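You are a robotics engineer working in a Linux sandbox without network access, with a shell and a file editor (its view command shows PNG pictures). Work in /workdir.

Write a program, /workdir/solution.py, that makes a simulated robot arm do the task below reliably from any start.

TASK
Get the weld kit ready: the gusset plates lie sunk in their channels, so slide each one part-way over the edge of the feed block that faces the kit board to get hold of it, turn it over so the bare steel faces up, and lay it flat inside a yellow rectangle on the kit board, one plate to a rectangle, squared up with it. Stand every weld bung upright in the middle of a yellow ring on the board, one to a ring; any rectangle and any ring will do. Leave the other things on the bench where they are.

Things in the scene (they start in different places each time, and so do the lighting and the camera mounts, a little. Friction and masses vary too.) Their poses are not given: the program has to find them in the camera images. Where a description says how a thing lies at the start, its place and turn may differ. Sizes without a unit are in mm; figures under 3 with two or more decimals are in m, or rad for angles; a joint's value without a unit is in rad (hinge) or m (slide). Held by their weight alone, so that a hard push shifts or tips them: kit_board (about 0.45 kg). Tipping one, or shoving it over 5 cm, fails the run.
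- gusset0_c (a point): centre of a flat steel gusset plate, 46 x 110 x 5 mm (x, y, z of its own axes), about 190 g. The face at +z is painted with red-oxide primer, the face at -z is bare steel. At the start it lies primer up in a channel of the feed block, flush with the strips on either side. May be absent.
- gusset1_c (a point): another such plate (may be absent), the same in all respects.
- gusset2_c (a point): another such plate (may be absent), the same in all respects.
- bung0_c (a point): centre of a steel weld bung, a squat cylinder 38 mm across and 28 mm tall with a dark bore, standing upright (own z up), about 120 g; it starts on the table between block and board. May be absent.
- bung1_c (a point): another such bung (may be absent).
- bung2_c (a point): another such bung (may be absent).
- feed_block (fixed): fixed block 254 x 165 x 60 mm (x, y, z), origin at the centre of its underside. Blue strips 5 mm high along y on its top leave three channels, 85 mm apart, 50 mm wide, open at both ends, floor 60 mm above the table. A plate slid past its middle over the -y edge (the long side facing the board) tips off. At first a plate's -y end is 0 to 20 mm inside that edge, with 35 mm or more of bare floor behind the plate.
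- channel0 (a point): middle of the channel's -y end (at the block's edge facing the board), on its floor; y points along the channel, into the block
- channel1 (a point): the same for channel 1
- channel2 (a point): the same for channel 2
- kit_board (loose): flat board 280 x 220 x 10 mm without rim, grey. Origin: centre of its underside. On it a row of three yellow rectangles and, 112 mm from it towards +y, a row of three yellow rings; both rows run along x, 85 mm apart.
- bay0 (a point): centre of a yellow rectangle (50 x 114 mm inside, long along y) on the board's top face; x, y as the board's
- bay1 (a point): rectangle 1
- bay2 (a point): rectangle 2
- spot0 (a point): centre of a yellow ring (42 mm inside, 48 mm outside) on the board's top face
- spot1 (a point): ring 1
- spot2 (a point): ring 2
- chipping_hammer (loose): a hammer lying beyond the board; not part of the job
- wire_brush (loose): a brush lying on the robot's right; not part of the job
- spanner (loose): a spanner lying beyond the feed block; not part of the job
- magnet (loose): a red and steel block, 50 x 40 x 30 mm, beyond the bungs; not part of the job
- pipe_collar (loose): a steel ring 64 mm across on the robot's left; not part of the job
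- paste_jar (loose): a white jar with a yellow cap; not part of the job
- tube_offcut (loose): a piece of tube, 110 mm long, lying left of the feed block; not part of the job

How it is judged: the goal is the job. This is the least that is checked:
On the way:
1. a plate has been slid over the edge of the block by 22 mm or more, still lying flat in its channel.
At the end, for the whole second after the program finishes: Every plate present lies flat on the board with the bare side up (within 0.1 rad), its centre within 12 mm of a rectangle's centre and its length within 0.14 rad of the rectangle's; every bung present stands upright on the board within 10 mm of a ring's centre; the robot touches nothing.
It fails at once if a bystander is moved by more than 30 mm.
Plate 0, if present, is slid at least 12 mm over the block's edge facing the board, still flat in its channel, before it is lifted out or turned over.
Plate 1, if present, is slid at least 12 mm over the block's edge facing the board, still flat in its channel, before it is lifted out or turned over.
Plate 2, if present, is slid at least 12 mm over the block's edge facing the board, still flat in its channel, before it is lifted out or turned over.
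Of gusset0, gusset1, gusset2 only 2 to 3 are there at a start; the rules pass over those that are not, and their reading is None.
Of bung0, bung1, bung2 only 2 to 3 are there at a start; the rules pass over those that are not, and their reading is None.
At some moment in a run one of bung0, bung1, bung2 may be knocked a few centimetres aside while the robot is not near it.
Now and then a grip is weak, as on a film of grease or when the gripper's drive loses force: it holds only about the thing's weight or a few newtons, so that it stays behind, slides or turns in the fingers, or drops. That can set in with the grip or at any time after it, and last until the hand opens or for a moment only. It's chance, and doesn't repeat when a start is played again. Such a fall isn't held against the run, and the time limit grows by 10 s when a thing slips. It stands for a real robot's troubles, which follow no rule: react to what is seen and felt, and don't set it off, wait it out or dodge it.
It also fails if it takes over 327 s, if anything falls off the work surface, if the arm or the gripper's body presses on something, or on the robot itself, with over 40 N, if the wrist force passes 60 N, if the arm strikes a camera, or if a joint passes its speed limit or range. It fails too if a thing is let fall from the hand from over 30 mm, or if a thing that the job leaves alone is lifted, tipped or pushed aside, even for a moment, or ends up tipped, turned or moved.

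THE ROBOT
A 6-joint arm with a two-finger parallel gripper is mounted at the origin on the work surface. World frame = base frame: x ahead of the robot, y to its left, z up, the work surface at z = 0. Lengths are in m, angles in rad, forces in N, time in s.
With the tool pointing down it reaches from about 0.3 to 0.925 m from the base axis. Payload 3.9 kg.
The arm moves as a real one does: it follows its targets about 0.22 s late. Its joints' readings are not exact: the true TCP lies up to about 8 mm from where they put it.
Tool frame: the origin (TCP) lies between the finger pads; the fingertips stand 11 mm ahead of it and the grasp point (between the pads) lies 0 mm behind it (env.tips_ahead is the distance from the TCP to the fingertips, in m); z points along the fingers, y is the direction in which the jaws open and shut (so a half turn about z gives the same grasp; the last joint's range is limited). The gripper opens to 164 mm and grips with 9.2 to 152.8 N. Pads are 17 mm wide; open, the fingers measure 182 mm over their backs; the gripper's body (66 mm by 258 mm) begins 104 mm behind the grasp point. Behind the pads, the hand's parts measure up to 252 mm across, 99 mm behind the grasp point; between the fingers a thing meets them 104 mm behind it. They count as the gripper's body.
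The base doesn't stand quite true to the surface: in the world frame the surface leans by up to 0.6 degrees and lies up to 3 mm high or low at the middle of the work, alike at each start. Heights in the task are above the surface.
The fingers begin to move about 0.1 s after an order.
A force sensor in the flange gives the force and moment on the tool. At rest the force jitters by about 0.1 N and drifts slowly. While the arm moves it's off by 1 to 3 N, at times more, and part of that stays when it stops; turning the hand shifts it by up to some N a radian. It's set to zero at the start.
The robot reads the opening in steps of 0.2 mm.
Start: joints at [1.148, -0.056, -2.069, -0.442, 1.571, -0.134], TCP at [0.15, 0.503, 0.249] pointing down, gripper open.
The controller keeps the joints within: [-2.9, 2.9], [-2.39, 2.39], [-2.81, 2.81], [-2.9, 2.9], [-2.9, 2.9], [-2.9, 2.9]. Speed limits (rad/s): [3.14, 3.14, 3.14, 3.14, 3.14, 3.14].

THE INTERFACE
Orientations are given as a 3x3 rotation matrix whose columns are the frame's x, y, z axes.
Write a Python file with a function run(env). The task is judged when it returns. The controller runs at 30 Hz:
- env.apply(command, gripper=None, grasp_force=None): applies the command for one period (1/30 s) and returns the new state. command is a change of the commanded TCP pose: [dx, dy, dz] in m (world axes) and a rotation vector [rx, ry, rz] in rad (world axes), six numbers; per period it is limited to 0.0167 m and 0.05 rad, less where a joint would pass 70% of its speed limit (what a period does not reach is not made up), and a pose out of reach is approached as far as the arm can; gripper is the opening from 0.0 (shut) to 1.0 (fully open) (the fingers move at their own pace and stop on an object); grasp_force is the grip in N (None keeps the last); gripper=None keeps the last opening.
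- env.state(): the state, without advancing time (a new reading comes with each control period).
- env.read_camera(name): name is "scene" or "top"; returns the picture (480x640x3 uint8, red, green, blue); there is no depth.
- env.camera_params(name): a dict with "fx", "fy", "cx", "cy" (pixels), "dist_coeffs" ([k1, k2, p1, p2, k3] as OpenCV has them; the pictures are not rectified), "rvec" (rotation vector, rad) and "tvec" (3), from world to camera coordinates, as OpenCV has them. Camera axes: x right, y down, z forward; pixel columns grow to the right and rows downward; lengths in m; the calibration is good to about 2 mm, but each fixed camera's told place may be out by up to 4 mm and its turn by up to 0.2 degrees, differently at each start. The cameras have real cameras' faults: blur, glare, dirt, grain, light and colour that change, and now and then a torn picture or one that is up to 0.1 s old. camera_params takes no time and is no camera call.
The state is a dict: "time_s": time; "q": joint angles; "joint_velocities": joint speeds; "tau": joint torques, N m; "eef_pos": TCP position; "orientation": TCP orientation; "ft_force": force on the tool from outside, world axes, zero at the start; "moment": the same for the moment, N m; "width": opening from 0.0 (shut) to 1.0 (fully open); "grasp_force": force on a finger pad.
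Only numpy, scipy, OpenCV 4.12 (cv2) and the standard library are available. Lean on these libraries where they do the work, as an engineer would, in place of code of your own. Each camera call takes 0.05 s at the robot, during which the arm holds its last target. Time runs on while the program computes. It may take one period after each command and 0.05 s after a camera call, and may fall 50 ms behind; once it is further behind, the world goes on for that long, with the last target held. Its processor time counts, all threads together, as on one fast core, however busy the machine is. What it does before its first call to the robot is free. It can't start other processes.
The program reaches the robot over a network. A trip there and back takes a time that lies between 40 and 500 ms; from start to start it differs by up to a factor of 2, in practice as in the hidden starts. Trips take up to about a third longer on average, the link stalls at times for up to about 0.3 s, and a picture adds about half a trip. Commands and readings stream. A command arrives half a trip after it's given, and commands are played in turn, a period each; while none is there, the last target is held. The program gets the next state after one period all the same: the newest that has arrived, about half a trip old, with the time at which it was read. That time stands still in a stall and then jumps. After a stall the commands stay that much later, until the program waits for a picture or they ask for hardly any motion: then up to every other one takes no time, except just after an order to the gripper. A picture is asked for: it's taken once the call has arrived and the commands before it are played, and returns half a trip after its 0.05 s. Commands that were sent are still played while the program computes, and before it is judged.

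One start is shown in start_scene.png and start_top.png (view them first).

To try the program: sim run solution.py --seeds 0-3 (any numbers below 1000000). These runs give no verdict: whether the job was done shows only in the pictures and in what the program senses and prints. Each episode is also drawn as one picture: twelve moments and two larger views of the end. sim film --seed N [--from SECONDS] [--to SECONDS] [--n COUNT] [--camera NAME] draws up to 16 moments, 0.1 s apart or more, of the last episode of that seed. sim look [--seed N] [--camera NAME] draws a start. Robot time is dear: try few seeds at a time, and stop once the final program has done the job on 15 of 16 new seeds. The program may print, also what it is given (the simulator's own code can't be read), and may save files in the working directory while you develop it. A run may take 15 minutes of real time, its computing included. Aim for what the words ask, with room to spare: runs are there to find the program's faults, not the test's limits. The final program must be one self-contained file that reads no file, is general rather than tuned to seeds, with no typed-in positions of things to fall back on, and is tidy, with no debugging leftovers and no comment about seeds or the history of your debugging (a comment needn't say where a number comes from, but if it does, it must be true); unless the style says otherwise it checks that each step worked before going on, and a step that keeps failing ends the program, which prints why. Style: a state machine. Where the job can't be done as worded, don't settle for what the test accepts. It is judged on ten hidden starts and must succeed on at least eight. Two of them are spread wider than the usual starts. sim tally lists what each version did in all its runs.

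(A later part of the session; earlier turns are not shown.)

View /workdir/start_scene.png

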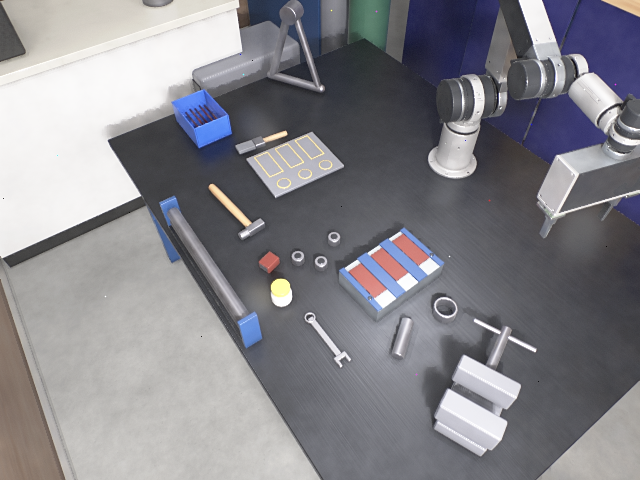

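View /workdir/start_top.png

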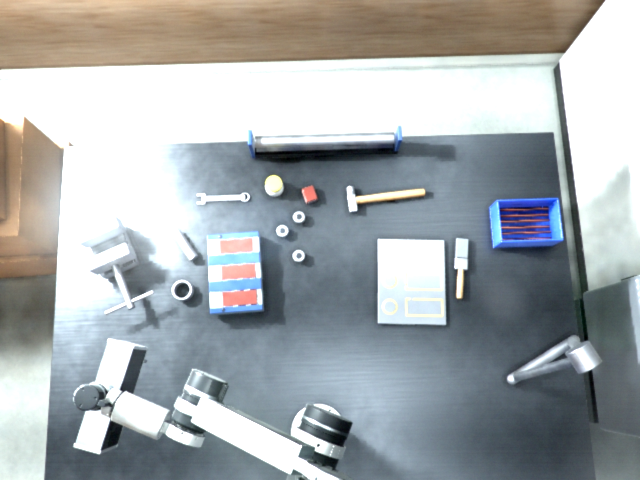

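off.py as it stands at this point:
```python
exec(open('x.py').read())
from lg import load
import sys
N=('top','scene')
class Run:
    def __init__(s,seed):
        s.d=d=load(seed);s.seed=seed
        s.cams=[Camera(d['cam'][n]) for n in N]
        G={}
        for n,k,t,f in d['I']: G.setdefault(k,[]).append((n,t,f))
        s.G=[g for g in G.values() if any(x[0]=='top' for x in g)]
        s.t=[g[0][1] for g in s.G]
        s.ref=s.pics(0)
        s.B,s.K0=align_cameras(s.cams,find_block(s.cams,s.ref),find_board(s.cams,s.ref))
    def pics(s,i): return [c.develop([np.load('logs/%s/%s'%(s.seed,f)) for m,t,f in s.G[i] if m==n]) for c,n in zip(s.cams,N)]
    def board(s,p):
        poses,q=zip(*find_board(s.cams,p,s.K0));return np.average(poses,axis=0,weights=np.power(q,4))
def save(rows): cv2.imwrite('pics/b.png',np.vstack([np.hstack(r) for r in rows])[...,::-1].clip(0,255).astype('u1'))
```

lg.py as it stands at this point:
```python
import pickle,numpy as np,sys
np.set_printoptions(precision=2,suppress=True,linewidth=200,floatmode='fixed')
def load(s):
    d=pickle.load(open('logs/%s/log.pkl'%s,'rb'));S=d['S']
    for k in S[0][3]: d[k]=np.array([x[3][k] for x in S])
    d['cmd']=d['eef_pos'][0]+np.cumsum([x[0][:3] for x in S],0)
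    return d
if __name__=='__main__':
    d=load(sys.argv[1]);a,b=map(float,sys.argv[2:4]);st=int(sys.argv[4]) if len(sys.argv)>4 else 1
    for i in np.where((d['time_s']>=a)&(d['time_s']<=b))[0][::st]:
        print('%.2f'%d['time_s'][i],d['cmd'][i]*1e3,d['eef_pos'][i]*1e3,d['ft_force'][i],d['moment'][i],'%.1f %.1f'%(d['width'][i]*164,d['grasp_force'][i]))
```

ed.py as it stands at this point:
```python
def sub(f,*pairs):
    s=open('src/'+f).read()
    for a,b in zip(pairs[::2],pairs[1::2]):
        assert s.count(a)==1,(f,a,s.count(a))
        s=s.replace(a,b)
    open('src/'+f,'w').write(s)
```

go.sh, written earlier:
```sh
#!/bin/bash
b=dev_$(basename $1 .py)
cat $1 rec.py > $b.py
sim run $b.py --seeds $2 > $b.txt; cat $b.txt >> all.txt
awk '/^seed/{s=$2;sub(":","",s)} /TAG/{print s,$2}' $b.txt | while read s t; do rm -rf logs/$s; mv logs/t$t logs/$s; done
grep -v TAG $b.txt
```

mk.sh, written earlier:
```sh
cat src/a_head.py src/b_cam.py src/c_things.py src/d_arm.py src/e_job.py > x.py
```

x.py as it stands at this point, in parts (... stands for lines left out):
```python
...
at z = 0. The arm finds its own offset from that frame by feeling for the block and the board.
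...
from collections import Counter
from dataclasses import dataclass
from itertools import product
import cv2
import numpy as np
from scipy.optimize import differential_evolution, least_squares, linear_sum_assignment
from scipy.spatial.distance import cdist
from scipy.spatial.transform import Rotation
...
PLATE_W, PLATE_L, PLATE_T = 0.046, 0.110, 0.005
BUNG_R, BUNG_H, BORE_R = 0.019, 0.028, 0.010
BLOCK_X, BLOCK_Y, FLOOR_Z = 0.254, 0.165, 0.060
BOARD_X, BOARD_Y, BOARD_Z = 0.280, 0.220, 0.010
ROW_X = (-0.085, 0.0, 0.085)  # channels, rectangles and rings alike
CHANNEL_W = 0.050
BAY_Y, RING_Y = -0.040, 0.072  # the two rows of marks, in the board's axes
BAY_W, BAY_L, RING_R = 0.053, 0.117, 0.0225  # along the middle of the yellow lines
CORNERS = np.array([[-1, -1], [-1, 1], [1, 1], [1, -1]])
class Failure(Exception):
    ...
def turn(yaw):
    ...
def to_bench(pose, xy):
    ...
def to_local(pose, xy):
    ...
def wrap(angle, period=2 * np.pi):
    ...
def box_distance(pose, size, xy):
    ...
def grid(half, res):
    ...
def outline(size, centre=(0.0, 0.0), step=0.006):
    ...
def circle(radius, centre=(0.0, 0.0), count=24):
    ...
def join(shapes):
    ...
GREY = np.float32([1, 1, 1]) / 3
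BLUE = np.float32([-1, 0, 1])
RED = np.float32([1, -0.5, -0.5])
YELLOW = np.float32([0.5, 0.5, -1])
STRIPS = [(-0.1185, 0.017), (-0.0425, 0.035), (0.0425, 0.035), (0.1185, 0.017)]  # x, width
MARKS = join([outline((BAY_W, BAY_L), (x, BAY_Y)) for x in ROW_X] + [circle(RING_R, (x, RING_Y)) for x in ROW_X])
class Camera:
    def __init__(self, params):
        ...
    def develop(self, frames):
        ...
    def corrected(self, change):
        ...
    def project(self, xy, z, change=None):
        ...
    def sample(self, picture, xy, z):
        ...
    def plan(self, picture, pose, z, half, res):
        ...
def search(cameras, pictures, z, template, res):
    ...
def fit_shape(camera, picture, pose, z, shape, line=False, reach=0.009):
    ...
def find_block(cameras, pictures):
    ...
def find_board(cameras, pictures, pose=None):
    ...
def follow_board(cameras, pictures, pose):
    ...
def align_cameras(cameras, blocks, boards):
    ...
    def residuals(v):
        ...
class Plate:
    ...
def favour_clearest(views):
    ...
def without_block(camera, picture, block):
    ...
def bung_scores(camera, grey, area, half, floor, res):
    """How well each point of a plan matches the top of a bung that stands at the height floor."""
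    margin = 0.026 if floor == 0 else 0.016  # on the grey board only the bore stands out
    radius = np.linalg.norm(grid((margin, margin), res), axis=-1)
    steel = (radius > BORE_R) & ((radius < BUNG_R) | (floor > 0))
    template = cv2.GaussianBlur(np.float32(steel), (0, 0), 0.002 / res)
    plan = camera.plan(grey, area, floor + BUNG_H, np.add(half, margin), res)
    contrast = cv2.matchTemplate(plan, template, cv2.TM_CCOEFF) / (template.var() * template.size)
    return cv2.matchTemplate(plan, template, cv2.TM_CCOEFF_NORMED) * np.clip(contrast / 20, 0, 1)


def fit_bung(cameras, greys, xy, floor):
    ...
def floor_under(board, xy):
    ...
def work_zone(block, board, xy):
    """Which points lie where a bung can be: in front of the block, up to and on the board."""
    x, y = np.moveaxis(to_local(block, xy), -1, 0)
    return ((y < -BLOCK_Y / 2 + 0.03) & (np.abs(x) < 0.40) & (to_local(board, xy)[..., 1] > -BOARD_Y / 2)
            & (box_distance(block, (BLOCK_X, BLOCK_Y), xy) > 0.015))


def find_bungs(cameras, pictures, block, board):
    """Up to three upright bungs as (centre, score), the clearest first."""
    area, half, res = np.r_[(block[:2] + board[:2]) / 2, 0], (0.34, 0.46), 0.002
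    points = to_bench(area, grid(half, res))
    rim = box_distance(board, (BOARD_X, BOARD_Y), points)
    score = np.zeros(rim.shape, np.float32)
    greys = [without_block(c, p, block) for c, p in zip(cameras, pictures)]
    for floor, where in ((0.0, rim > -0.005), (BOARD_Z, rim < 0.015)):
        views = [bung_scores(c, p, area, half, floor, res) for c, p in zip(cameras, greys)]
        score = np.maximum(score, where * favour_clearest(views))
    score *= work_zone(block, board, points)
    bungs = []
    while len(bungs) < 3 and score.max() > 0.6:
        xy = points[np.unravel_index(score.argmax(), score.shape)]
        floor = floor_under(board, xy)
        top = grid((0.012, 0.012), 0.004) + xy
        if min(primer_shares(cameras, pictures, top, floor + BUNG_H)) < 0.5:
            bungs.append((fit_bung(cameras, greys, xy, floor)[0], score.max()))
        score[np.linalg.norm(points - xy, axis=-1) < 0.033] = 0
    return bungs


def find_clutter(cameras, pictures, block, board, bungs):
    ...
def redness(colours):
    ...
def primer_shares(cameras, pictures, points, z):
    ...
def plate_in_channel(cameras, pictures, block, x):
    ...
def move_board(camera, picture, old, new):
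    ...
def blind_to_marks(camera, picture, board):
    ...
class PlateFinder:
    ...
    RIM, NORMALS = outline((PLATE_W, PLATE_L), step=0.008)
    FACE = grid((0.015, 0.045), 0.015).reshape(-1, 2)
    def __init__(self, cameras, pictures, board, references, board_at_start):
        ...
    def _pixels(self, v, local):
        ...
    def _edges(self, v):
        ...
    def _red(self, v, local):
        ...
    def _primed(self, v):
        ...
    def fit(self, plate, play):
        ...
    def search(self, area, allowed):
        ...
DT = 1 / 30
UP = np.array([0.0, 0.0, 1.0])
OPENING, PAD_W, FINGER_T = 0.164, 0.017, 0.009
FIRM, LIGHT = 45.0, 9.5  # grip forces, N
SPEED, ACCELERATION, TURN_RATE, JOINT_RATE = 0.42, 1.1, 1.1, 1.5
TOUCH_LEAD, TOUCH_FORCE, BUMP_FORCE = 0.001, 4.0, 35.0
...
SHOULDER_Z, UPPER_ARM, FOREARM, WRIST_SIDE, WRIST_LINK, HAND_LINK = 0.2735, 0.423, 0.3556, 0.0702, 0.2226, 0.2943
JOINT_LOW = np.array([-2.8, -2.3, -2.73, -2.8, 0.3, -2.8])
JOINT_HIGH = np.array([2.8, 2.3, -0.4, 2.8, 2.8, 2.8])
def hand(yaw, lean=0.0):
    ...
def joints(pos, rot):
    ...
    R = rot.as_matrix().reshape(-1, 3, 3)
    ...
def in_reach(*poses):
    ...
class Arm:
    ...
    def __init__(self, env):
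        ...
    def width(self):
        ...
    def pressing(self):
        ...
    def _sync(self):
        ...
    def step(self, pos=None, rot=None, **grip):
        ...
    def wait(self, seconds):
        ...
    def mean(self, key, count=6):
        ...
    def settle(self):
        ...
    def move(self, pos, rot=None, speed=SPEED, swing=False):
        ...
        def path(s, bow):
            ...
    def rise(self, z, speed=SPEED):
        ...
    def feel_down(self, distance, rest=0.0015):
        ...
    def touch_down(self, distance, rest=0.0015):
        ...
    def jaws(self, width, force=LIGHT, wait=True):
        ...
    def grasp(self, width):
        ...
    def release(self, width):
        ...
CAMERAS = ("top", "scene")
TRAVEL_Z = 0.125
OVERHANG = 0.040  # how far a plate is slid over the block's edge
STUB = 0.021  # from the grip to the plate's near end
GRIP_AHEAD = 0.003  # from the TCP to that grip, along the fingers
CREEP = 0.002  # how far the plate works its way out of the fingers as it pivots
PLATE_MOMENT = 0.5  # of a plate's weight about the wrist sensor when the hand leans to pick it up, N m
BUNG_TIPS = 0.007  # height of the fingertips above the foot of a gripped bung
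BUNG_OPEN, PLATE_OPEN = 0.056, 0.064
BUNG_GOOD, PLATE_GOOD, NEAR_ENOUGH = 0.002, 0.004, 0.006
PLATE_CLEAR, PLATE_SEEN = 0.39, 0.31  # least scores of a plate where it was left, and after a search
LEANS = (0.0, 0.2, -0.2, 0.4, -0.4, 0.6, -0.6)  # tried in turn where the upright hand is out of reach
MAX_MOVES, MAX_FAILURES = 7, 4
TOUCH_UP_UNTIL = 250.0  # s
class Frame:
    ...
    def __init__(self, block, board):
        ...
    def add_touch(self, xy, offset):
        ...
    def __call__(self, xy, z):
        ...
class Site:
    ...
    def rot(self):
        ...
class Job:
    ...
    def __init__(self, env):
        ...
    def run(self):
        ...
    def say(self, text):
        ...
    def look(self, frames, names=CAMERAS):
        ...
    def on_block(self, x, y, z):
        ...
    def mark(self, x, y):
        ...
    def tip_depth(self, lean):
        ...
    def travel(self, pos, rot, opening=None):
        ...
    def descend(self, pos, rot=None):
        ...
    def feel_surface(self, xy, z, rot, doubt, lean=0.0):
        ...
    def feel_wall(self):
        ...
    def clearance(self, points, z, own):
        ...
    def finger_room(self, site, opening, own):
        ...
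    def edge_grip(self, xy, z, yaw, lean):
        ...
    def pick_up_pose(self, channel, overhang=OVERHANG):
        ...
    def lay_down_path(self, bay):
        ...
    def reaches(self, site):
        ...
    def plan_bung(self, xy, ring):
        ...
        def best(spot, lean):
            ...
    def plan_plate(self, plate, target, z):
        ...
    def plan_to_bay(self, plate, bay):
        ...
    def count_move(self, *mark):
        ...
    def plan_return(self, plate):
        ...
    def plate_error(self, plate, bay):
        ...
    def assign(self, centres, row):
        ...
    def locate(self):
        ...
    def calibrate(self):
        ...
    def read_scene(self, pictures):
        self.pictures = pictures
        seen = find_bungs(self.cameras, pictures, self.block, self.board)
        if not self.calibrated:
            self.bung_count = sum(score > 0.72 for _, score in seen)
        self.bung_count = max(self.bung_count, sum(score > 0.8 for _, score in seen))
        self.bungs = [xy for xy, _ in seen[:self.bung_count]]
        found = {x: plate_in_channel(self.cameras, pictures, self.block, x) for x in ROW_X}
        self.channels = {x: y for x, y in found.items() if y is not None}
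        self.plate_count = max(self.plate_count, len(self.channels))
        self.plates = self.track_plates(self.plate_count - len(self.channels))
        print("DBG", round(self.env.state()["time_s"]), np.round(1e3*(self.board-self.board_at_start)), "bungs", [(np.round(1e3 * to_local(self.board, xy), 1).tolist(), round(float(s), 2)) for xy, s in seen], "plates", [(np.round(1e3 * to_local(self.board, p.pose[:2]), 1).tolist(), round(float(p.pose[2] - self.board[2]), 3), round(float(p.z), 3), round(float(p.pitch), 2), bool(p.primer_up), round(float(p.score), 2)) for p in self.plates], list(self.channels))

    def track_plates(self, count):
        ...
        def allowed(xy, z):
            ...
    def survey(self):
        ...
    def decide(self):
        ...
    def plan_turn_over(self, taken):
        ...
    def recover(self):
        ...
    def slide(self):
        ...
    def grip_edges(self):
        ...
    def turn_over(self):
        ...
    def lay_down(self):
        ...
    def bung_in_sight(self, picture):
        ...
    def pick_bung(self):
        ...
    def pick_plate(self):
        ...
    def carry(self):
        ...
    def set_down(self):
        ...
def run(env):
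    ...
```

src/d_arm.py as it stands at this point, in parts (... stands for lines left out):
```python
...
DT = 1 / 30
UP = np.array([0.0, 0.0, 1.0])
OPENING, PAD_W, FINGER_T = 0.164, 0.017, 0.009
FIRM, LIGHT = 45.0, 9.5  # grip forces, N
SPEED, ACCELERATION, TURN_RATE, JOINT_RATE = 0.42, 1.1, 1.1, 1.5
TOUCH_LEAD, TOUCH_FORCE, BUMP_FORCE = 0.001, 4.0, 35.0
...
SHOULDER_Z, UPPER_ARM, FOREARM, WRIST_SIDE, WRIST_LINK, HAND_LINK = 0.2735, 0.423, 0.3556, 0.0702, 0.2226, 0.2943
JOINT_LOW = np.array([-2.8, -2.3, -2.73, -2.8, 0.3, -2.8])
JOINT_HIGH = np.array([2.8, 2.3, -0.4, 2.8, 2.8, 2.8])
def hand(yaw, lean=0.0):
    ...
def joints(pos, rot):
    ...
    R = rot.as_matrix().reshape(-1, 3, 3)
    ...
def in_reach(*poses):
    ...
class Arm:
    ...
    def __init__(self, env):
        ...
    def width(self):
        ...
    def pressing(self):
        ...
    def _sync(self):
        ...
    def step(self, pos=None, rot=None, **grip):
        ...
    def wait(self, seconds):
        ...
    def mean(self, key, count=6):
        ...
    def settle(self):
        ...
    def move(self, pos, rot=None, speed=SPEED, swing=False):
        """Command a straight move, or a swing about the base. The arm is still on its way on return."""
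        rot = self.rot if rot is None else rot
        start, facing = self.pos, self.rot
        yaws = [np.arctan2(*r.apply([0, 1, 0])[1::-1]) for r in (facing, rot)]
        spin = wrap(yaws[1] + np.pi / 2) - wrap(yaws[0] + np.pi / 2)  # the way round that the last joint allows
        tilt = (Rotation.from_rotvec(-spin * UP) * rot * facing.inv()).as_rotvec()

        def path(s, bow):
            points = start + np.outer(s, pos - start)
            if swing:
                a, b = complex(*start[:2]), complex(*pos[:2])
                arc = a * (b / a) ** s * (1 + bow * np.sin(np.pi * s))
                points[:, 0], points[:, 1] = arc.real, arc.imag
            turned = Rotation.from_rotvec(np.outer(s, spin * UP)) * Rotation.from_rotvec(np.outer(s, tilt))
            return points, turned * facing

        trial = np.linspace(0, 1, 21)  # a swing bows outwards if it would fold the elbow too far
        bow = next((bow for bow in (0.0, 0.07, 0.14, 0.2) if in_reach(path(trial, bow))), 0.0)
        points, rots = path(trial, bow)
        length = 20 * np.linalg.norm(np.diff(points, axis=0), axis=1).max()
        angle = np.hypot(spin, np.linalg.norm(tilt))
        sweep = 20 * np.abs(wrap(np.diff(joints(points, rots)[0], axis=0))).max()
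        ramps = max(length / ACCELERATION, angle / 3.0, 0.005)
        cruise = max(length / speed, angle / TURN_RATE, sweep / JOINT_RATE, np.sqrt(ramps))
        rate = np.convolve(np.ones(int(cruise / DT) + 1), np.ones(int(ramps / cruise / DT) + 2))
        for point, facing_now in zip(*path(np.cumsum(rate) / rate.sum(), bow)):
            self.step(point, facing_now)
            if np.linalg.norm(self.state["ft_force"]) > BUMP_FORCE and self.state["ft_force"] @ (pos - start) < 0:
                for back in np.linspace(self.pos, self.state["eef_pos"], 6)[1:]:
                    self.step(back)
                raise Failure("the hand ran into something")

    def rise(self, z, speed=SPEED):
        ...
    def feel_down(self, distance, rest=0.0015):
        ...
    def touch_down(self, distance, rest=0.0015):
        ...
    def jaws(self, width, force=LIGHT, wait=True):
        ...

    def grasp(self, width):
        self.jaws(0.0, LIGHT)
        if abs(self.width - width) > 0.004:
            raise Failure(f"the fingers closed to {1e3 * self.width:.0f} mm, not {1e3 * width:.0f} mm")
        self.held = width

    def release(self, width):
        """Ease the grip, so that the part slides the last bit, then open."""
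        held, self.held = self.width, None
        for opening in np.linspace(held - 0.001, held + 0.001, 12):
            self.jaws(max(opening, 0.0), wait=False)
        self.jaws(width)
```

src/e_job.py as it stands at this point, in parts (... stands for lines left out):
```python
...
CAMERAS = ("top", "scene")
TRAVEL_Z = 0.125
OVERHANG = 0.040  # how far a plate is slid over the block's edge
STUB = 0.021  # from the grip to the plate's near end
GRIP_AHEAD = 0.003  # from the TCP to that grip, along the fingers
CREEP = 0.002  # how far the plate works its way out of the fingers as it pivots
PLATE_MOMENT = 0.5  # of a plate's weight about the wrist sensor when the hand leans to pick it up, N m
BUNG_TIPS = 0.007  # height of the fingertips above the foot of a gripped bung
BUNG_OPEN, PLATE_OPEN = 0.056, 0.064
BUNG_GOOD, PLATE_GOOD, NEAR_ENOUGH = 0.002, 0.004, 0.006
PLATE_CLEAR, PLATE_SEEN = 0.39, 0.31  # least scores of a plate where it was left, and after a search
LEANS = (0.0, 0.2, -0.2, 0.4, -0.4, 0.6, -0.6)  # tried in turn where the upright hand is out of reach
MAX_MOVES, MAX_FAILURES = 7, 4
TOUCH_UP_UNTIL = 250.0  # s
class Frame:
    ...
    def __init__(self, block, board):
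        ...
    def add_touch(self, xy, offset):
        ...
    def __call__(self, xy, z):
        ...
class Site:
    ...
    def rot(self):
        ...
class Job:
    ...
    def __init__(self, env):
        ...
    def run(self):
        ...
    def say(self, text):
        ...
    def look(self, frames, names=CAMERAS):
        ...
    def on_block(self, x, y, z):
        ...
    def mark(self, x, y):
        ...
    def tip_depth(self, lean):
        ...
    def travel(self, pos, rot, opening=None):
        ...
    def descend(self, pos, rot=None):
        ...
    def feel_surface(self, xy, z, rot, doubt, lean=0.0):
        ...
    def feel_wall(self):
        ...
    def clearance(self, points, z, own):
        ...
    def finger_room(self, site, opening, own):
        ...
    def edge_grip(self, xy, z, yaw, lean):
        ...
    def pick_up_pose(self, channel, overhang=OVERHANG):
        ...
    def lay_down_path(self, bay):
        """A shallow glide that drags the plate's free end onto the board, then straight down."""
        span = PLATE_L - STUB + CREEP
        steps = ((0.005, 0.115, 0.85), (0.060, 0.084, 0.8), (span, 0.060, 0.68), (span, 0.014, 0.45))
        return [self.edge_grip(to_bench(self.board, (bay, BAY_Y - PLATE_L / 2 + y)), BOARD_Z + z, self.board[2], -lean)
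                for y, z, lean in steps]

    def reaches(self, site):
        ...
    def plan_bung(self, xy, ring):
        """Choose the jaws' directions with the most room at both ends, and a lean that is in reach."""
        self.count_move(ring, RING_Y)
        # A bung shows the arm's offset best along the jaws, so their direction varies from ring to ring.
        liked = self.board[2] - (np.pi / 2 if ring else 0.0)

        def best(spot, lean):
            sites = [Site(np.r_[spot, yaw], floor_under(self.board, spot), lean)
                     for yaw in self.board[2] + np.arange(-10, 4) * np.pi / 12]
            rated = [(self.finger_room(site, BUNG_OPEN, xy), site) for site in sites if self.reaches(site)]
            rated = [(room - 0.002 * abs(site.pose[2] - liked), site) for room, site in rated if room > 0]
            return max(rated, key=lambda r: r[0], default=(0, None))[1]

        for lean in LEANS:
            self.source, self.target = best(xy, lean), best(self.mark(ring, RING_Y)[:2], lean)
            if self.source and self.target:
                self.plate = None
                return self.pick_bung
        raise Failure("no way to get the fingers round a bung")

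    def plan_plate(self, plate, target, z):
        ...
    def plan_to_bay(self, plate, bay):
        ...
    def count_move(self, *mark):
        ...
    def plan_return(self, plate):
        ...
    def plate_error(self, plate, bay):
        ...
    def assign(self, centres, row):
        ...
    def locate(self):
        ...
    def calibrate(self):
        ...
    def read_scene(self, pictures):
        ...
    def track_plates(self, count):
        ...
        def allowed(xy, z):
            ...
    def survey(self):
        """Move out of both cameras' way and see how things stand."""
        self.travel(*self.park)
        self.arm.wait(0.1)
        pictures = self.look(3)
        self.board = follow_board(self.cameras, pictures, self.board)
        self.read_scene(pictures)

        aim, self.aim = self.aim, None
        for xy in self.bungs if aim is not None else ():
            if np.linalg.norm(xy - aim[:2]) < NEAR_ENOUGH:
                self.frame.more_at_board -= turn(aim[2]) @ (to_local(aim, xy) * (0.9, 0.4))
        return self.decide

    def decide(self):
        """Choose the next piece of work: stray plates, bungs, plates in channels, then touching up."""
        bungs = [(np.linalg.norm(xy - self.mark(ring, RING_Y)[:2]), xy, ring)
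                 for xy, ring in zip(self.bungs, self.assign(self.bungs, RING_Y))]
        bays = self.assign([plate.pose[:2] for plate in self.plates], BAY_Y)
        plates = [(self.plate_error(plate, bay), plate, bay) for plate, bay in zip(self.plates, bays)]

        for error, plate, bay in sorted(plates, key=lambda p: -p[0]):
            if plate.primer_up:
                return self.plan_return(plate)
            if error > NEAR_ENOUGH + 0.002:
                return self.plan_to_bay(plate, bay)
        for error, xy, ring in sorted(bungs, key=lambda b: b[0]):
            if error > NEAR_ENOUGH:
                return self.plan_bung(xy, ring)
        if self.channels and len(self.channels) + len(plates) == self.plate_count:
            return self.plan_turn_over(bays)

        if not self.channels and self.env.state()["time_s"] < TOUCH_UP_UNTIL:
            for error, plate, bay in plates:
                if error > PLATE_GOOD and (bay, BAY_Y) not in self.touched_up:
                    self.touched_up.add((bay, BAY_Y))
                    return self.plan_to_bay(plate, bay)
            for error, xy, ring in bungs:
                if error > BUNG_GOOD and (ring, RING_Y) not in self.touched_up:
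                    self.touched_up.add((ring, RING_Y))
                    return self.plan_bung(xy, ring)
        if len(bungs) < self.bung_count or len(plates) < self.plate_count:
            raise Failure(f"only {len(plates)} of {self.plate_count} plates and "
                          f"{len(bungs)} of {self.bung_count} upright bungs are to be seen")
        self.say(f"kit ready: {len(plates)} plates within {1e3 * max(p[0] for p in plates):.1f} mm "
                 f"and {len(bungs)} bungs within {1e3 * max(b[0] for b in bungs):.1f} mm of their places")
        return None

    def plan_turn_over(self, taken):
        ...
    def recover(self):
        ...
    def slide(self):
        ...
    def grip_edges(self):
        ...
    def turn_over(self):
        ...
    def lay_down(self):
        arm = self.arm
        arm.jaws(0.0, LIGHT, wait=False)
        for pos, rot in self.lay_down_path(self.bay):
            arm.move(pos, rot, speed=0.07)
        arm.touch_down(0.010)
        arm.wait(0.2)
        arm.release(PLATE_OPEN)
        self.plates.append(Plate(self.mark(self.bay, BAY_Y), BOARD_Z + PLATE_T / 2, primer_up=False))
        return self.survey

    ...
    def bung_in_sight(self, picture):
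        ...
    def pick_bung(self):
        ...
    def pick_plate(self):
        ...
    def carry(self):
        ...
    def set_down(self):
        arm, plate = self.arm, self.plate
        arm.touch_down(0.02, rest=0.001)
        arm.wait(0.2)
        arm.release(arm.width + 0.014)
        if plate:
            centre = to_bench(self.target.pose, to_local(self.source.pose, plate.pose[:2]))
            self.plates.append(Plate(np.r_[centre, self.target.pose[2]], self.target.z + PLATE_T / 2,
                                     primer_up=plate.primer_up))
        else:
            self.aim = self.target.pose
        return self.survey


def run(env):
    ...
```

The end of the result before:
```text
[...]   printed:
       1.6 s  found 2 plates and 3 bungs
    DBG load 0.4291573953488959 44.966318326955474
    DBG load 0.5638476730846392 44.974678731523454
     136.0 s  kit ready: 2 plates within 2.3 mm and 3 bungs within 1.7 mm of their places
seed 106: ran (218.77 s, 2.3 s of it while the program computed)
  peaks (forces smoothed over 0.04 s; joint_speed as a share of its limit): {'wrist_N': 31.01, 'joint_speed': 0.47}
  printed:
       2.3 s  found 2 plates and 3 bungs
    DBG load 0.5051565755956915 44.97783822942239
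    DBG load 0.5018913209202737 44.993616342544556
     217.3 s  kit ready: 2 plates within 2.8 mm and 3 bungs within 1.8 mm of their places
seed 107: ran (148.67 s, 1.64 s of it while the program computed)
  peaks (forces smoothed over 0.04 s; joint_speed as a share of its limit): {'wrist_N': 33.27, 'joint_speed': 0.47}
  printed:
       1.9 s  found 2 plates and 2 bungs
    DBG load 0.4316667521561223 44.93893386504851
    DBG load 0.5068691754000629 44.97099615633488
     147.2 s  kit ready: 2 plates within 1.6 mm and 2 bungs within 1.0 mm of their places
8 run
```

```bash
cd /workdir; awk '/^seed 10[46]:/{p=1} /^seed 10[57]:/{p=0} p' o1.txt | cut -c1-330; cat > fin.py <<'E'
from off import *
T=[]
for s in sys.argv[1:]:
    r=Run(s);p=r.pics(-1);K=r.board(p)
    T+=[c.plan(x,K,.0125,(.145,.12),.0007) for c,x in zip(r.cams,p)]
save([T[i:i+4] for i in range(0,len(T),4)])
E
python3 fin.py 100 101 102 103 104 105 106 107
```

View /workdir/pics/b.png

```text
seed 104: ran (202.39 s, 2.33 s of it while the program computed)
  peaks (forces smoothed over 0.04 s; joint_speed as a share of its limit): {'wrist_N': 29.86, 'joint_speed': 0.47}
  printed:
    DBG 2 [0. 0. 0.] bungs [([112.9, 321.3], 0.91), ([-135.4, 286.3], 0.91), ([-66.5, 230.0], 0.89)] plates [] [-0.085, 0.0, 0.085]
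       1.6 s  found 3 plates and 3 bungs
    DBG cal [-0.0006 -0.0047] [array([ 0.09  ,  0.0511,  1.    , -0.0058]), array([ 0.0905, -0.47  ,  1.    , -0.0053])]
    DBG 40 [ 1. -0.  1.] bungs [([-89.6, 273.2], 0.92), ([112.8, 321.4], 0.91), ([2.1, 69.8], 0.89)] plates [] [-0.085, 0.0, 0.085]
    DBG 55 [ 1. -0.  1.] bungs [([112.8, 321.4], 0.91), ([2.1, 69.8], 0.89), ([-85.4, 69.2], 0.89)] plates [] [-0.085, 0.0, 0.085]
    DBG 72 [ 1. -0. -1.] bungs [([2.0, 69.8], 0.89), ([84.4, 73.8], 0.89), ([-85.5, 69.1], 0.88)] plates [] [-0.085, 0.0, 0.085]
    DBG load 0.4575824258082302 44.98548209667206
    DBG 99 [ 1. -0. -1.] bungs [([1.9, 69.8], 0.9), ([84.3, 73.4], 0.88), ([-85.6, 69.1], 0.88)] plates [([87.0, -40.7], 0.053, 0.013, 0.0, False, 0.45)] [-0.085, 0.0]
    DBG load 0.6037090035675287 45.00111222267151
    DBG 126 [ 1. -1. -1.] bungs [([2.4, 69.9], 0.89), ([-85.6, 69.2], 0.89), ([84.3, 73.4], 0.88)] plates [([86.8, -40.5], 0.056, 0.013, 0.0, False, 0.45), ([2.5, -40.9], -0.007, 0.013, 0.0, False, 0.42)] [-0.085]
    DBG load 0.546987290154344 45.00141978263855
    DBG 153 [ 1. -1. -0.] bungs [([1.9, 69.9], 0.89), ([84.3, 73.4], 0.89), ([-85.6, 69.3], 0.88)] plates [([86.6, -40.6], 0.037, 0.013, 0.0, False, 0.45), ([2.3, -41.8], 0.03, 0.013, 0.0, False, 0.43), ([-84.0, -45.3], -0.005, 0.013, 0.0, False, 0.45)] []
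    DBG 171 [ 1. -1.  2.] bungs [([1.9, 69.9], 0.89), ([84.4, 73.2], 0.89), ([-85.6, 69.0], 0.88)] plates [([86.5, -40.9], 0.032, 0.013, 0.0, False, 0.46), ([2.0, -42.0], -0.014, 0.013, 0.0, False, 0.44), ([-84.8, -35.0], -0.005, 0.013, 0.0, False, 0.45)] []
    DBG 186 [ 1. -1.  2.] bungs [([0.9, 72.4], 0.89), ([84.4, 73.2], 0.89), ([-85.6, 69.0], 0.88)] plates [([87.2, -42.7], -0.005, 0.013, 0.0, False, 0.46), ([1.9, -42.0], -0.015, 0.013, 0.0, False, 0.44), ([-84.8, -35.0], -0.003, 0.013, 0.0, False, 0.44)] []
    DBG 201 [ 1. -1.  2.] bungs [([0.9, 72.4], 0.89), ([-86.6, 69.9], 0.89), ([84.4, 73.2], 0.89)] plates [([87.2, -42.7], -0.003, 0.013, 0.0, False, 0.46), ([1.7, -41.7], -0.016, 0.013, 0.0, False, 0.44), ([-84.7, -34.9], -0.003, 0.013, 0.0, False, 0.44)] []
     200.9 s  kit ready: 3 plates within 5.2 mm and 3 bungs within 2.6 mm of their places
seed 106: ran (218.77 s, 2.3 s of it while the program computed)
  peaks (forces smoothed over 0.04 s; joint_speed as a share of its limit): {'wrist_N': 31.01, 'joint_speed': 0.47}
  printed:
    DBG 2 [0. 0. 0.] bungs [([111.1, 198.7], 0.95), ([-10.5, 172.6], 0.93), ([124.6, 311.3], 0.92)] plates [] [-0.085, 0.0]
       2.3 s  found 2 plates and 3 bungs
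    DBG cal [-0.0006 -0.0049] [array([ 0.0852,  0.0253,  1.    , -0.0063]), array([-0.0663, -0.5274,  1.    , -0.0048])]
    DBG 43 [ 0. -0. -0.] bungs [([110.8, 199.3], 0.94), ([123.8, 312.0], 0.92), ([-26.4, 95.6], 0.64)] plates [] [-0.085, 0.0]
    DBG 59 [ 0. -0.  0.] bungs [([110.9, 199.3], 0.95), ([123.8, 312.0], 0.91), ([2.7, 73.1], 0.91)] plates [] [-0.085, 0.0]
    DBG 76 [ 0. -0. -1.] bungs [([84.4, 69.0], 0.93), ([2.7, 73.1], 0.92), ([123.6, 312.1], 0.91)] plates [] [-0.085, 0.0]
    DBG 92 [ 0. -0. -1.] bungs [([84.4, 69.0], 0.92), ([2.7, 73.1], 0.9), ([-85.8, 69.1], 0.88)] plates [] [-0.085, 0.0]
    DBG load 0.5051565755956915 44.97783822942239
    DBG 120 [ 1. -1. -2.] bungs [([84.2, 69.2], 0.93), ([2.5, 73.3], 0.92), ([-86.0, 69.2], 0.88)] plates [([87.4, -38.3], 0.006, 0.013, 0.0, False, 0.56)] [-0.085]
    DBG load 0.5018913209202737 44.993616342544556
    DBG 149 [ 1. -1. -1.] bungs [([84.2, 69.2], 0.93), ([2.5, 73.3], 0.92), ([-86.0, 69.2], 0.9)] plates [([87.3, -38.6], 0.006, 0.013, 0.0, False, 0.54), ([1.9, -37.7], 0.051, 0.013, 0.0, False, 0.53)] []
    DBG 168 [ 1. -1.  1.] bungs [([84.2, 69.2], 0.93), ([2.6, 72.5], 0.9), ([-86.0, 69.1], 0.88)] plates [([87.2, -38.3], 0.013, 0.013, 0.0, False, 0.53), ([0.9, -39.5], -0.009, 0.013, 0.0, False, 0.53)] []
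    DBG 184 [ 1. -1.  1.] bungs [([84.8, 73.3], 0.92), ([2.5, 73.0], 0.91), ([-86.0, 69.1], 0.9)] plates [([87.2, -38.3], 0.011, 0.013, 0.0, False, 0.55), ([0.9, -39.5], -0.008, 0.013, 0.0, False, 0.54)] []
    DBG 199 [ 1. -1.  1.] bungs [([84.8, 73.3], 0.92), ([1.1, 71.9], 0.91), ([-86.0, 69.1], 0.89)] plates [([87.2, -38.2], 0.011, 0.013, 0.0, False, 0.54), ([0.9, -39.4], -0.008, 0.013, 0.0, False, 0.53)] []
    DBG 217 [ 1. -1.  1.] bungs [([84.8, 73.3], 0.91), ([1.1, 71.9], 0.91), ([-85.1, 70.2], 0.88)] plates [([87.2, -38.2], 0.011, 0.013, 0.0, False, 0.54), ([0.9, -39.4], -0.009, 0.013, 0.0, False, 0.53)] []
     217.3 s  kit ready: 2 plates within 2.8 mm and 3 bungs within 1.8 mm of their places
```

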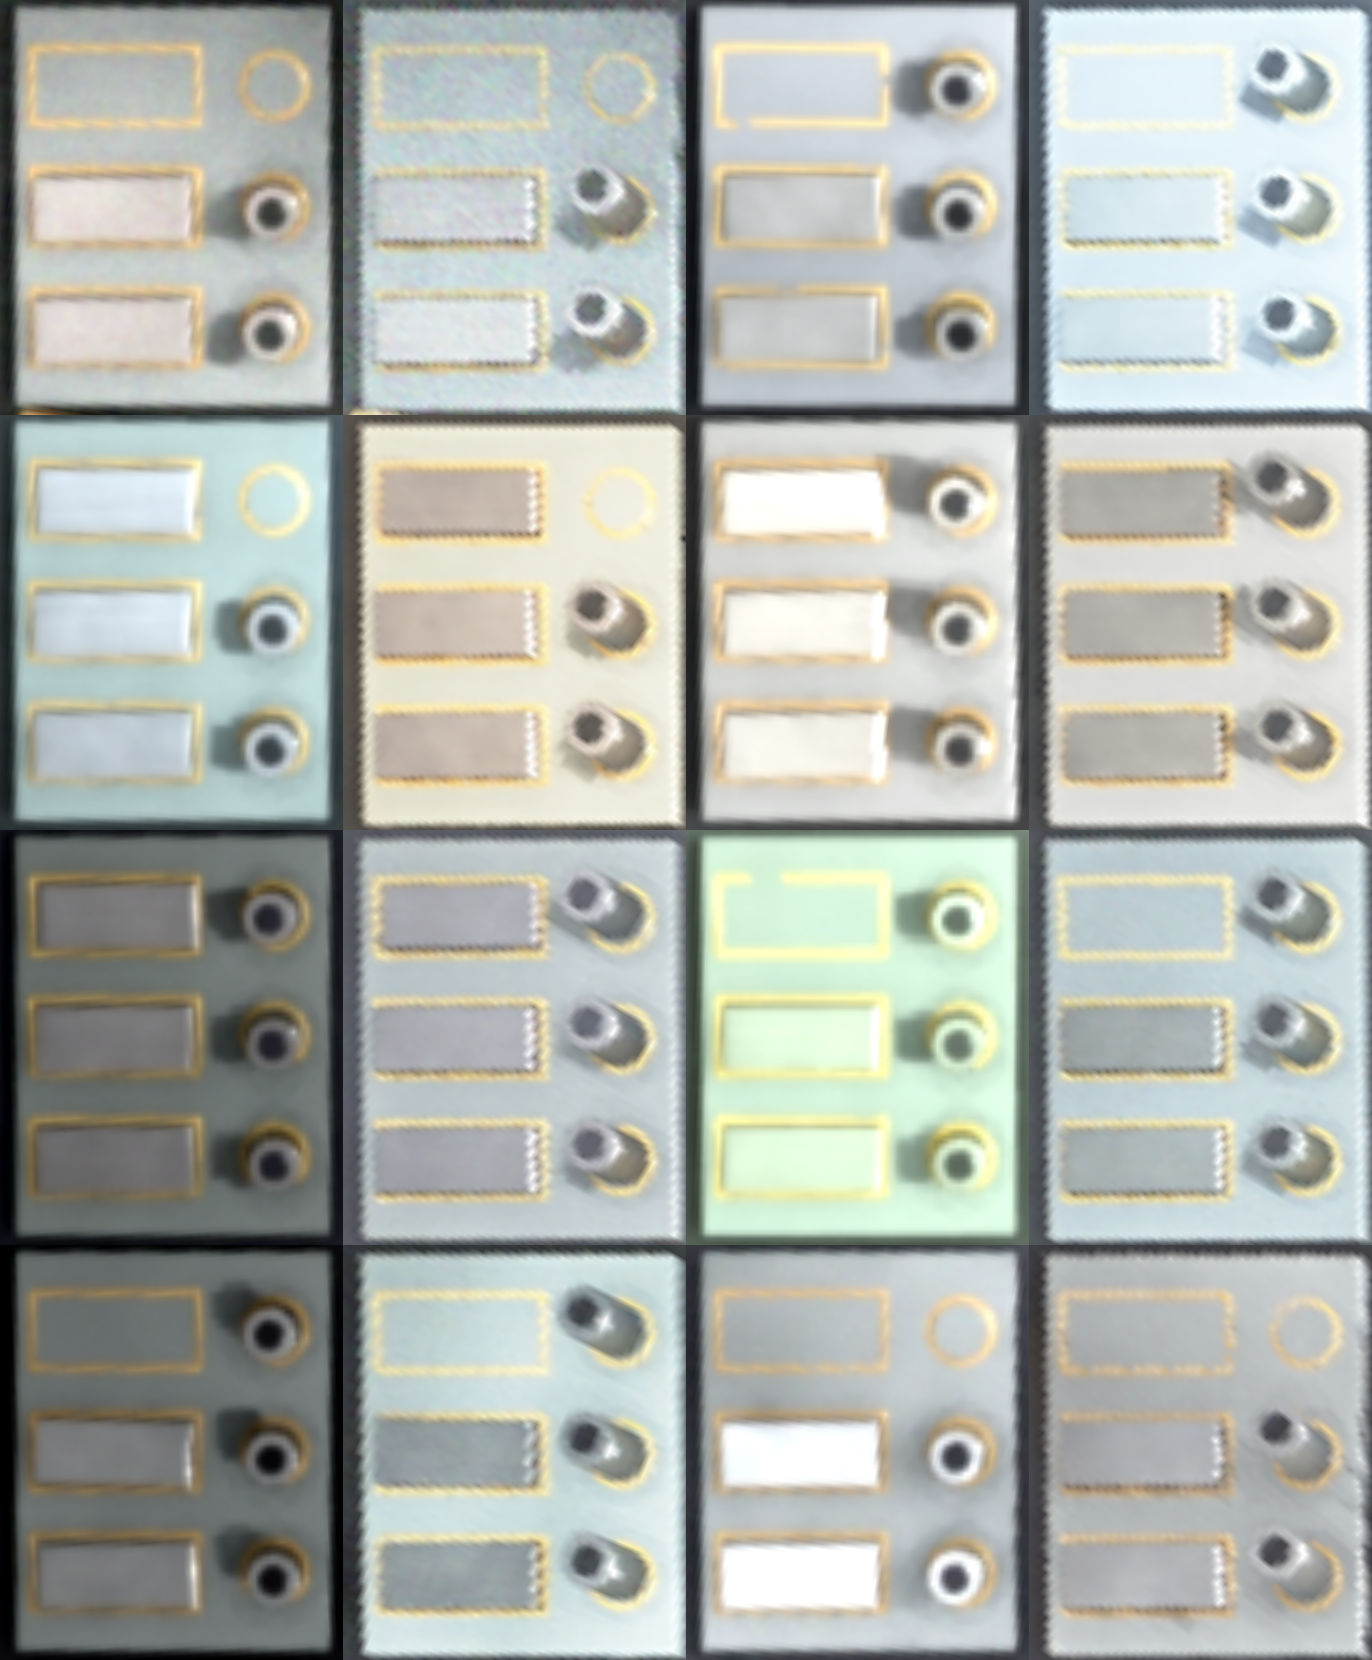

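```bash
cd /workdir; python3 - <<'E'
from lg import *
d=load(105);S=d['S']
i=[k for k,x in enumerate(S) if x[1] and 44<x[1]*164<45.1][0]
for k in range(i,i+22): print(S[k][1] and round(S[k][1]*164,2),round(d['width'][k]*164,2),round(d['grasp_force'][k],1),end=' | ')
E
cat > t7.py <<'E'
from off import *
import off
src=open('x.py').read()
for m in ('0.016','0.014'):
    g={};exec(src.replace('else 0.016','else '+m).replace('len(bungs) < 3 and score.max() > 0.6','len(bungs) < 4 and score.max() > 0.3'),g)
    for s,i in((106,1),(13,2),(100,2),(0,2),(104,-1),(103,-1),(11,-1),(17,-1),(1,1),(105,-1),(10,6)):
        r=Run(s);p=r.pics(i);K=r.board(p)
        print(m,s,[(np.round(to_local(K,xy)*1e3,1).tolist(),round(float(c),2)) for xy,c in g['find_bungs'](r.cams,p,r.B,K)])
r=Run(106);p=r.pics(1);save([[c.plan(x,np.r_[to_bench(r.K0,(-.026,.095)),r.K0[2]],.038,(.06,.06),.0003) for c,x in zip(r.cams,p)]])
E
python3 t7.py
```

View /workdir/pics/b.png

```text
44.92 45.92 11.0 | 45.1 45.92 10.7 | 45.28 45.92 10.5 | 45.46 45.92 10.2 | 45.64 45.92 9.9 | 45.83 45.92 9.7 | 46.01 45.92 9.5 | 46.19 45.92 9.5 | 46.37 45.92 9.5 | 46.55 45.92 9.5 | 46.73 45.92 9.5 | 46.92 45.92 9.5 | 64.0 45.92 9.5 | None 45.92 9.5 | None 45.92 1.0 | None 46.28 0.0 | None 46.47 0.0 | None 46.65 0.0 | None 47.38 0.0 | None 50.12 0.0 | None 55.06 0.0 | None 59.27 0.0 | 0.016 106 [([110.9, 199.3], 0.94), ([123.8, 311.9], 0.92), ([-26.4, 95.6], 0.64), ([-81.5, 66.0], 0.47)]
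0.016 13 [([1.9, 69.9], 0.93), ([84.8, 144.5], 0.85), ([286.3, 75.1], 0.44), ([17.0, 100.9], 0.44)]
0.016 100 [([0.9, 70.3], 0.92), ([190.4, 228.0], 0.92), ([203.4, 134.7], 0.44), ([24.6, 95.0], 0.43)]
0.016 0 [([-31.4, 334.0], 0.92), ([-62.2, 83.5], 0.92), ([85.1, 68.9], 0.9), ([-37.9, 108.4], 0.46)]
0.016 104 [([0.8, 72.4], 0.89), ([-86.6, 69.9], 0.89), ([84.3, 73.7], 0.89), ([19.2, 100.8], 0.45)]
0.016 103 [([84.6, 73.9], 0.92), ([0.9, 72.1], 0.91), ([-85.8, 70.5], 0.9), ([110.2, -64.1], 0.55)]
0.016 11 [([0.9, 71.7], 0.93), ([84.4, 70.3], 0.91), ([208.8, 204.8], 0.46), ([102.0, 100.3], 0.44)]
0.016 17 [([1.9, 71.9], 0.95), ([84.4, 71.8], 0.94), ([24.9, 99.1], 0.46), ([106.5, 99.0], 0.45)]
0.016 1 [([207.9, 129.1], 0.9), ([-83.7, 69.7], 0.85), ([-22.6, 202.8], 0.72), ([-61.9, 97.2], 0.43)]
0.016 105 [([85.1, 72.4], 0.9), ([1.6, 71.3], 0.89), ([-84.9, 71.3], 0.89), ([-62.1, 96.5], 0.44)]
0.016 10 [([84.8, 70.1], 0.9), ([1.3, 69.0], 0.88), ([107.5, 95.0], 0.46), ([-35.4, 157.7], 0.46)]
0.014 106 [([110.9, 199.3], 0.94), ([123.8, 311.9], 0.92), ([-26.9, 95.6], 0.68), ([-1.4, 119.4], 0.49)]
0.014 13 [([1.4, 69.8], 0.95), ([84.8, 144.5], 0.85), ([16.9, 101.4], 0.44), ([286.3, 75.1], 0.44)]
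0.014 100 [([0.9, 70.3], 0.94), ([190.4, 228.0], 0.92), ([136.8, -23.3], 0.45), ([203.4, 134.7], 0.44)]
0.014 0 [([-62.2, 83.5], 0.95), ([85.1, 68.4], 0.94), ([-31.4, 334.0], 0.92), ([-38.8, 110.0], 0.46)]
0.014 104 [([-86.6, 69.4], 0.94), ([0.9, 71.9], 0.94), ([84.3, 73.2], 0.93), ([19.7, 100.8], 0.45)]
0.014 103 [([84.6, 73.9], 0.96), ([0.9, 72.1], 0.95), ([-85.8, 70.0], 0.94), ([110.7, -64.6], 0.57)]
0.014 11 [([0.9, 71.7], 0.96), ([84.4, 70.3], 0.96), ([208.8, 204.8], 0.46), ([102.5, 100.3], 0.44)]
0.014 17 [([1.9, 71.9], 0.96), ([84.4, 71.3], 0.95), ([24.9, 99.1], 0.46), ([8.5, -83.4], 0.45)]
0.014 1 [([-84.2, 69.7], 0.91), ([207.9, 129.1], 0.9), ([-22.6, 202.8], 0.72), ([-61.4, 97.3], 0.47)]
0.014 105 [([-84.9, 70.8], 0.94), ([84.6, 72.4], 0.94), ([1.6, 71.3], 0.93), ([-61.6, 96.5], 0.46)]
0.014 10 [([84.4, 70.2], 0.94), ([1.3, 69.0], 0.93), ([-62.5, 99.1], 0.51), ([107.5, 95.5], 0.49)]
```

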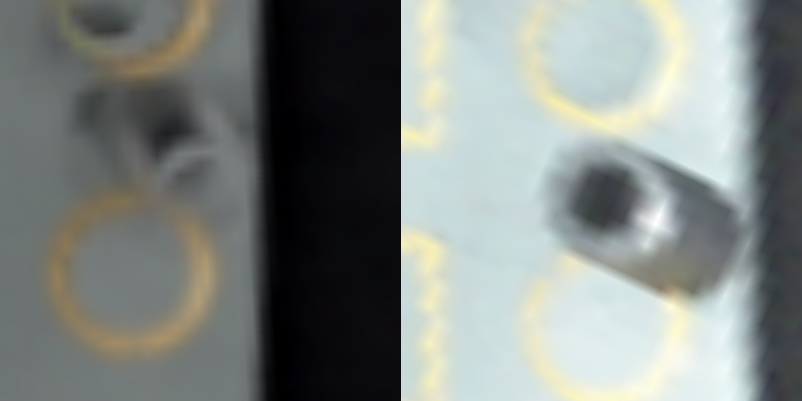

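```bash
cd /workdir; python3 - <<'E'
from ed import sub
s=open('src/d_arm.py').read()
s=s[:s.index('    def release')]+'''    def release(self, width):
        self.held = None
        self.jaws(width)


'''
open('src/d_arm.py','w').write(s)
sub('d_arm.py','''        bow = next((bow for bow in (0.0, 0.07, 0.14, 0.2) if in_reach(path(trial, bow))), 0.0)
        points, rots = path(trial, bow)
''','''        for bow in (0.0, 0.07, 0.14, 0.2):
            points, rots = path(trial, bow)
            q = joints(points, rots)[0]
            if q[:, 2].min() >= min(JOINT_LOW[2], q[0, 2], q[-1, 2]):
                break
''','np.diff(joints(points, rots)[0], axis=0)','np.diff(q, axis=0)')
sub('e_job.py','''        # A bung shows the arm's offset best along the jaws, so their direction varies from ring to ring.
        liked = self.board[2] - (np.pi / 2 if ring else 0.0)
''','''        # Jaws along the row show the arm's offset that way; across it they miss a knocked neighbour.
        liked = self.board[2] - (np.pi / 2 if any(floor_under(self.board, b) for b in self.bungs) else 0.0)
''','(0.9, 0.4)','(0.9, 0.7)','''        arm.touch_down(0.010)
        arm.wait(0.2)''','''        arm.touch_down(0.010)
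        arm.wait(0.4)''','''rest=0.001)
        arm.wait(0.2)''','''rest=0.001)
        arm.wait(0.4)''','''                    self.touched_up.add((bay, BAY_Y))
''','''                    self.touched_up.add((bay, BAY_Y))
                    plate.pose[:2] += 0.3 * (self.mark(bay, BAY_Y) - plate.pose)[:2]  # part of so small an error is noise
''')
E
sh mk.sh; python3 t6.py
cat x.py - > sb.py <<'E'

_pp=Job.pick_up_pose
def pp(self,ch,overhang=OVERHANG):
    return _pp(self,ch,overhang+(0,.013,.006)[len(self.plates)%3])
Job.pick_up_pose=pp
E
sed -i 's/(0.005, 0.115, 0.85), (0.060, 0.084, 0.8), (span, 0.060, 0.68)/(0.005, 0.115, 0.48), (0.060, 0.084, 0.46), (span, 0.060, 0.45)/' sb.py
./go.sh sb.py 8,16 | cut -c1-400 | sed 's/bungs \[.*\] plates/plates/'
```

```text
pk [ 0.43  0.17 -0.21] [ 0.56 -0.34  0.1 ] [0.77 0.14 2.79 1.33 2.43 2.49] 0.8162675881331738
Counter({('plate', np.float64(0.0)): 198, ('bung', 0.0): 188, ('ch', 3): 97, ('roomy', 3): 83, ('roomy', 2): 16, ('bung', 0.2): 12, ('ch', 2): 3, ('plate', np.float64(0.2)): 2, ('roomy', 1): 1})
seed 8: ran (189.29 s, 2.41 s of it while the program computed)
  peaks (forces smoothed over 0.04 s; joint_speed as a share of its limit): {'wrist_N': 33.05, 'joint_speed': 0.47}
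  printed:
    DBG 2 [0. 0. 0.] plates [] [-0.085, 0.0, 0.085]
       1.7 s  found 3 plates and 2 bungs
    DBG cal [-0.006   0.0008] [array([-0.0038,  0.0579,  1.    , -0.0051]), array([ 0.0251, -0.5596,  1.    , -0.005 ])]
    DBG 40 [ 0. -0.  0.] plates [] [-0.085, 0.0, 0.085]
    DBG 58 [ 0. -1. -0.] plates [] [-0.085, 0.0, 0.085]
    DBG load 0.4191926454983914 44.97626227559522
    DBG 84 [ 1. -1. -2.] plates [([85.9, -31.7], 0.011, 0.013, 0.0, False, 0.53)] [-0.085, 0.0]
    DBG 103 [ 1. -1. -2.] plates [([85.7, -40.3], 0.001, 0.013, 0.0, False, 0.5)] [-0.085, 0.0]
    DBG load 0.5168417426326938 45.002734959794
    DBG 129 [ 1. -1. -2.] plates [([85.6, -40.2], 0.001, 0.013, 0.0, False, 0.5), ([0.7, -45.5], 0.007, 0.013, 0.0, False, 0.54)] [-0.085]
    DBG load 0.5020561862262478 44.99793633702211
    DBG 154 [ 1. -1. -2.] plates [([85.9, -40.6], 0.004, 0.013, 0.0, False, 0.51), ([0.9, -45.2], 0.006, 0.013, 0.0, False, 0.54), ([-83.9, -38.8], 0.009, 0.013, 0.0, False, 0.56)] []
    DBG 173 [ 1. -1. -1.] plates [([85.8, -40.2], -0.007, 0.013, 0.0, False, 0.52), ([-84.0, -38.6], -0.008, 0.013, 0.0, False, 0.55), ([0.7, -42.1], 0.017, 0.013, 0.0, False, 0.53)] []
    DBG 188 [ 1. -2. -1.] plates [([85.7, -40.2], -0.007, 0.013, 0.0, False, 0.52), ([-84.0, -38.6], -0.008, 0.013, 0.0, False, 0.54), ([0.7, -42.1], 0.017, 0.013, 0.0, False, 0.53)] []
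     187.7 s  kit ready: 3 plates within 2.5 mm and 2 bungs within 1.7 mm of their places
seed 16: ran (192.17 s, 2.46 s of it while the program computed)
  peaks (forces smoothed over 0.04 s; joint_speed as a share of its limit): {'wrist_N': 34.16, 'joint_speed': 0.48}
  printed:
    DBG 2 [0. 0. 0.] plates [] [-0.085, 0.0, 0.085]
       1.9 s  found 3 plates and 2 bungs
    DBG cal [-0.0054 -0.0055] [array([ 0.0869,  0.0529,  1.    , -0.0059]), array([-0.0008, -0.5152,  1.    , -0.005 ])]
    DBG 41 [ 0. -0.  0.] plates [] [-0.085, 0.0, 0.085]
    DBG 58 [ 0. -0. -0.] plates [] [-0.085, 0.0, 0.085]
    DBG load 0.603661875084698 44.97765642234447
    DBG 85 [ 1. -1. -1.] plates [([86.6, -33.2], 0.003, 0.013, 0.0, False, 0.48)] [-0.085, 0.0]
    DBG load 0.5975901320612511 45.00478276851936
    DBG 112 [ 1. -1. -1.] plates [([86.5, -33.0], 0.017, 0.013, 0.0, False, 0.48), ([1.6, -47.8], 0.012, 0.013, 0.0, False, 0.53)] [-0.085]
    DBG 130 [ 1. -1.  1.] plates [([86.8, -33.1], -0.008, 0.013, 0.0, False, 0.49), ([0.8, -38.6], -0.004, 0.013, 0.0, False, 0.53)] [-0.085]
    DBG load 0.5281207584877285 44.99959711858537
    DBG 157 [ 1. -1.  3.] plates [([85.9, -32.5], 0.016, 0.013, 0.0, False, 0.5), ([0.2, -38.6], -0.021, 0.013, 0.0, False, 0.53), ([-83.7, -39.5], 0.018, 0.013, 0.0, False, 0.54)] []
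    DBG 176 [ 2. -2.  2.] plates [([0.7, -39.0], -0.01, 0.013, 0.0, False, 0.54), ([-83.5, -41.4], 0.006, 0.013, 0.0, False, 0.54), ([85.7, -37.5], -0.023, 0.013, 0.0, False, 0.49)] []
    DBG 191 [ 2. -2.  2.] plates [([0.8, -38.9], -0.003, 0.013, 0.0, False, 0.53), ([-83.5, -41.4], 0.006, 0.013, 0.0, False, 0.54), ([86.0, -37.5], -0.025, 0.013, 0.0, False, 0.49)] []
     190.7 s  kit ready: 3 plates within 3.1 mm and 2 bungs within 1.6 mm of their places
seed 8 drawn, picture: /workdir/pics/film_47_8.png
seed 16 drawn, picture: /workdir/pics/film_47_16.png
2 run
```

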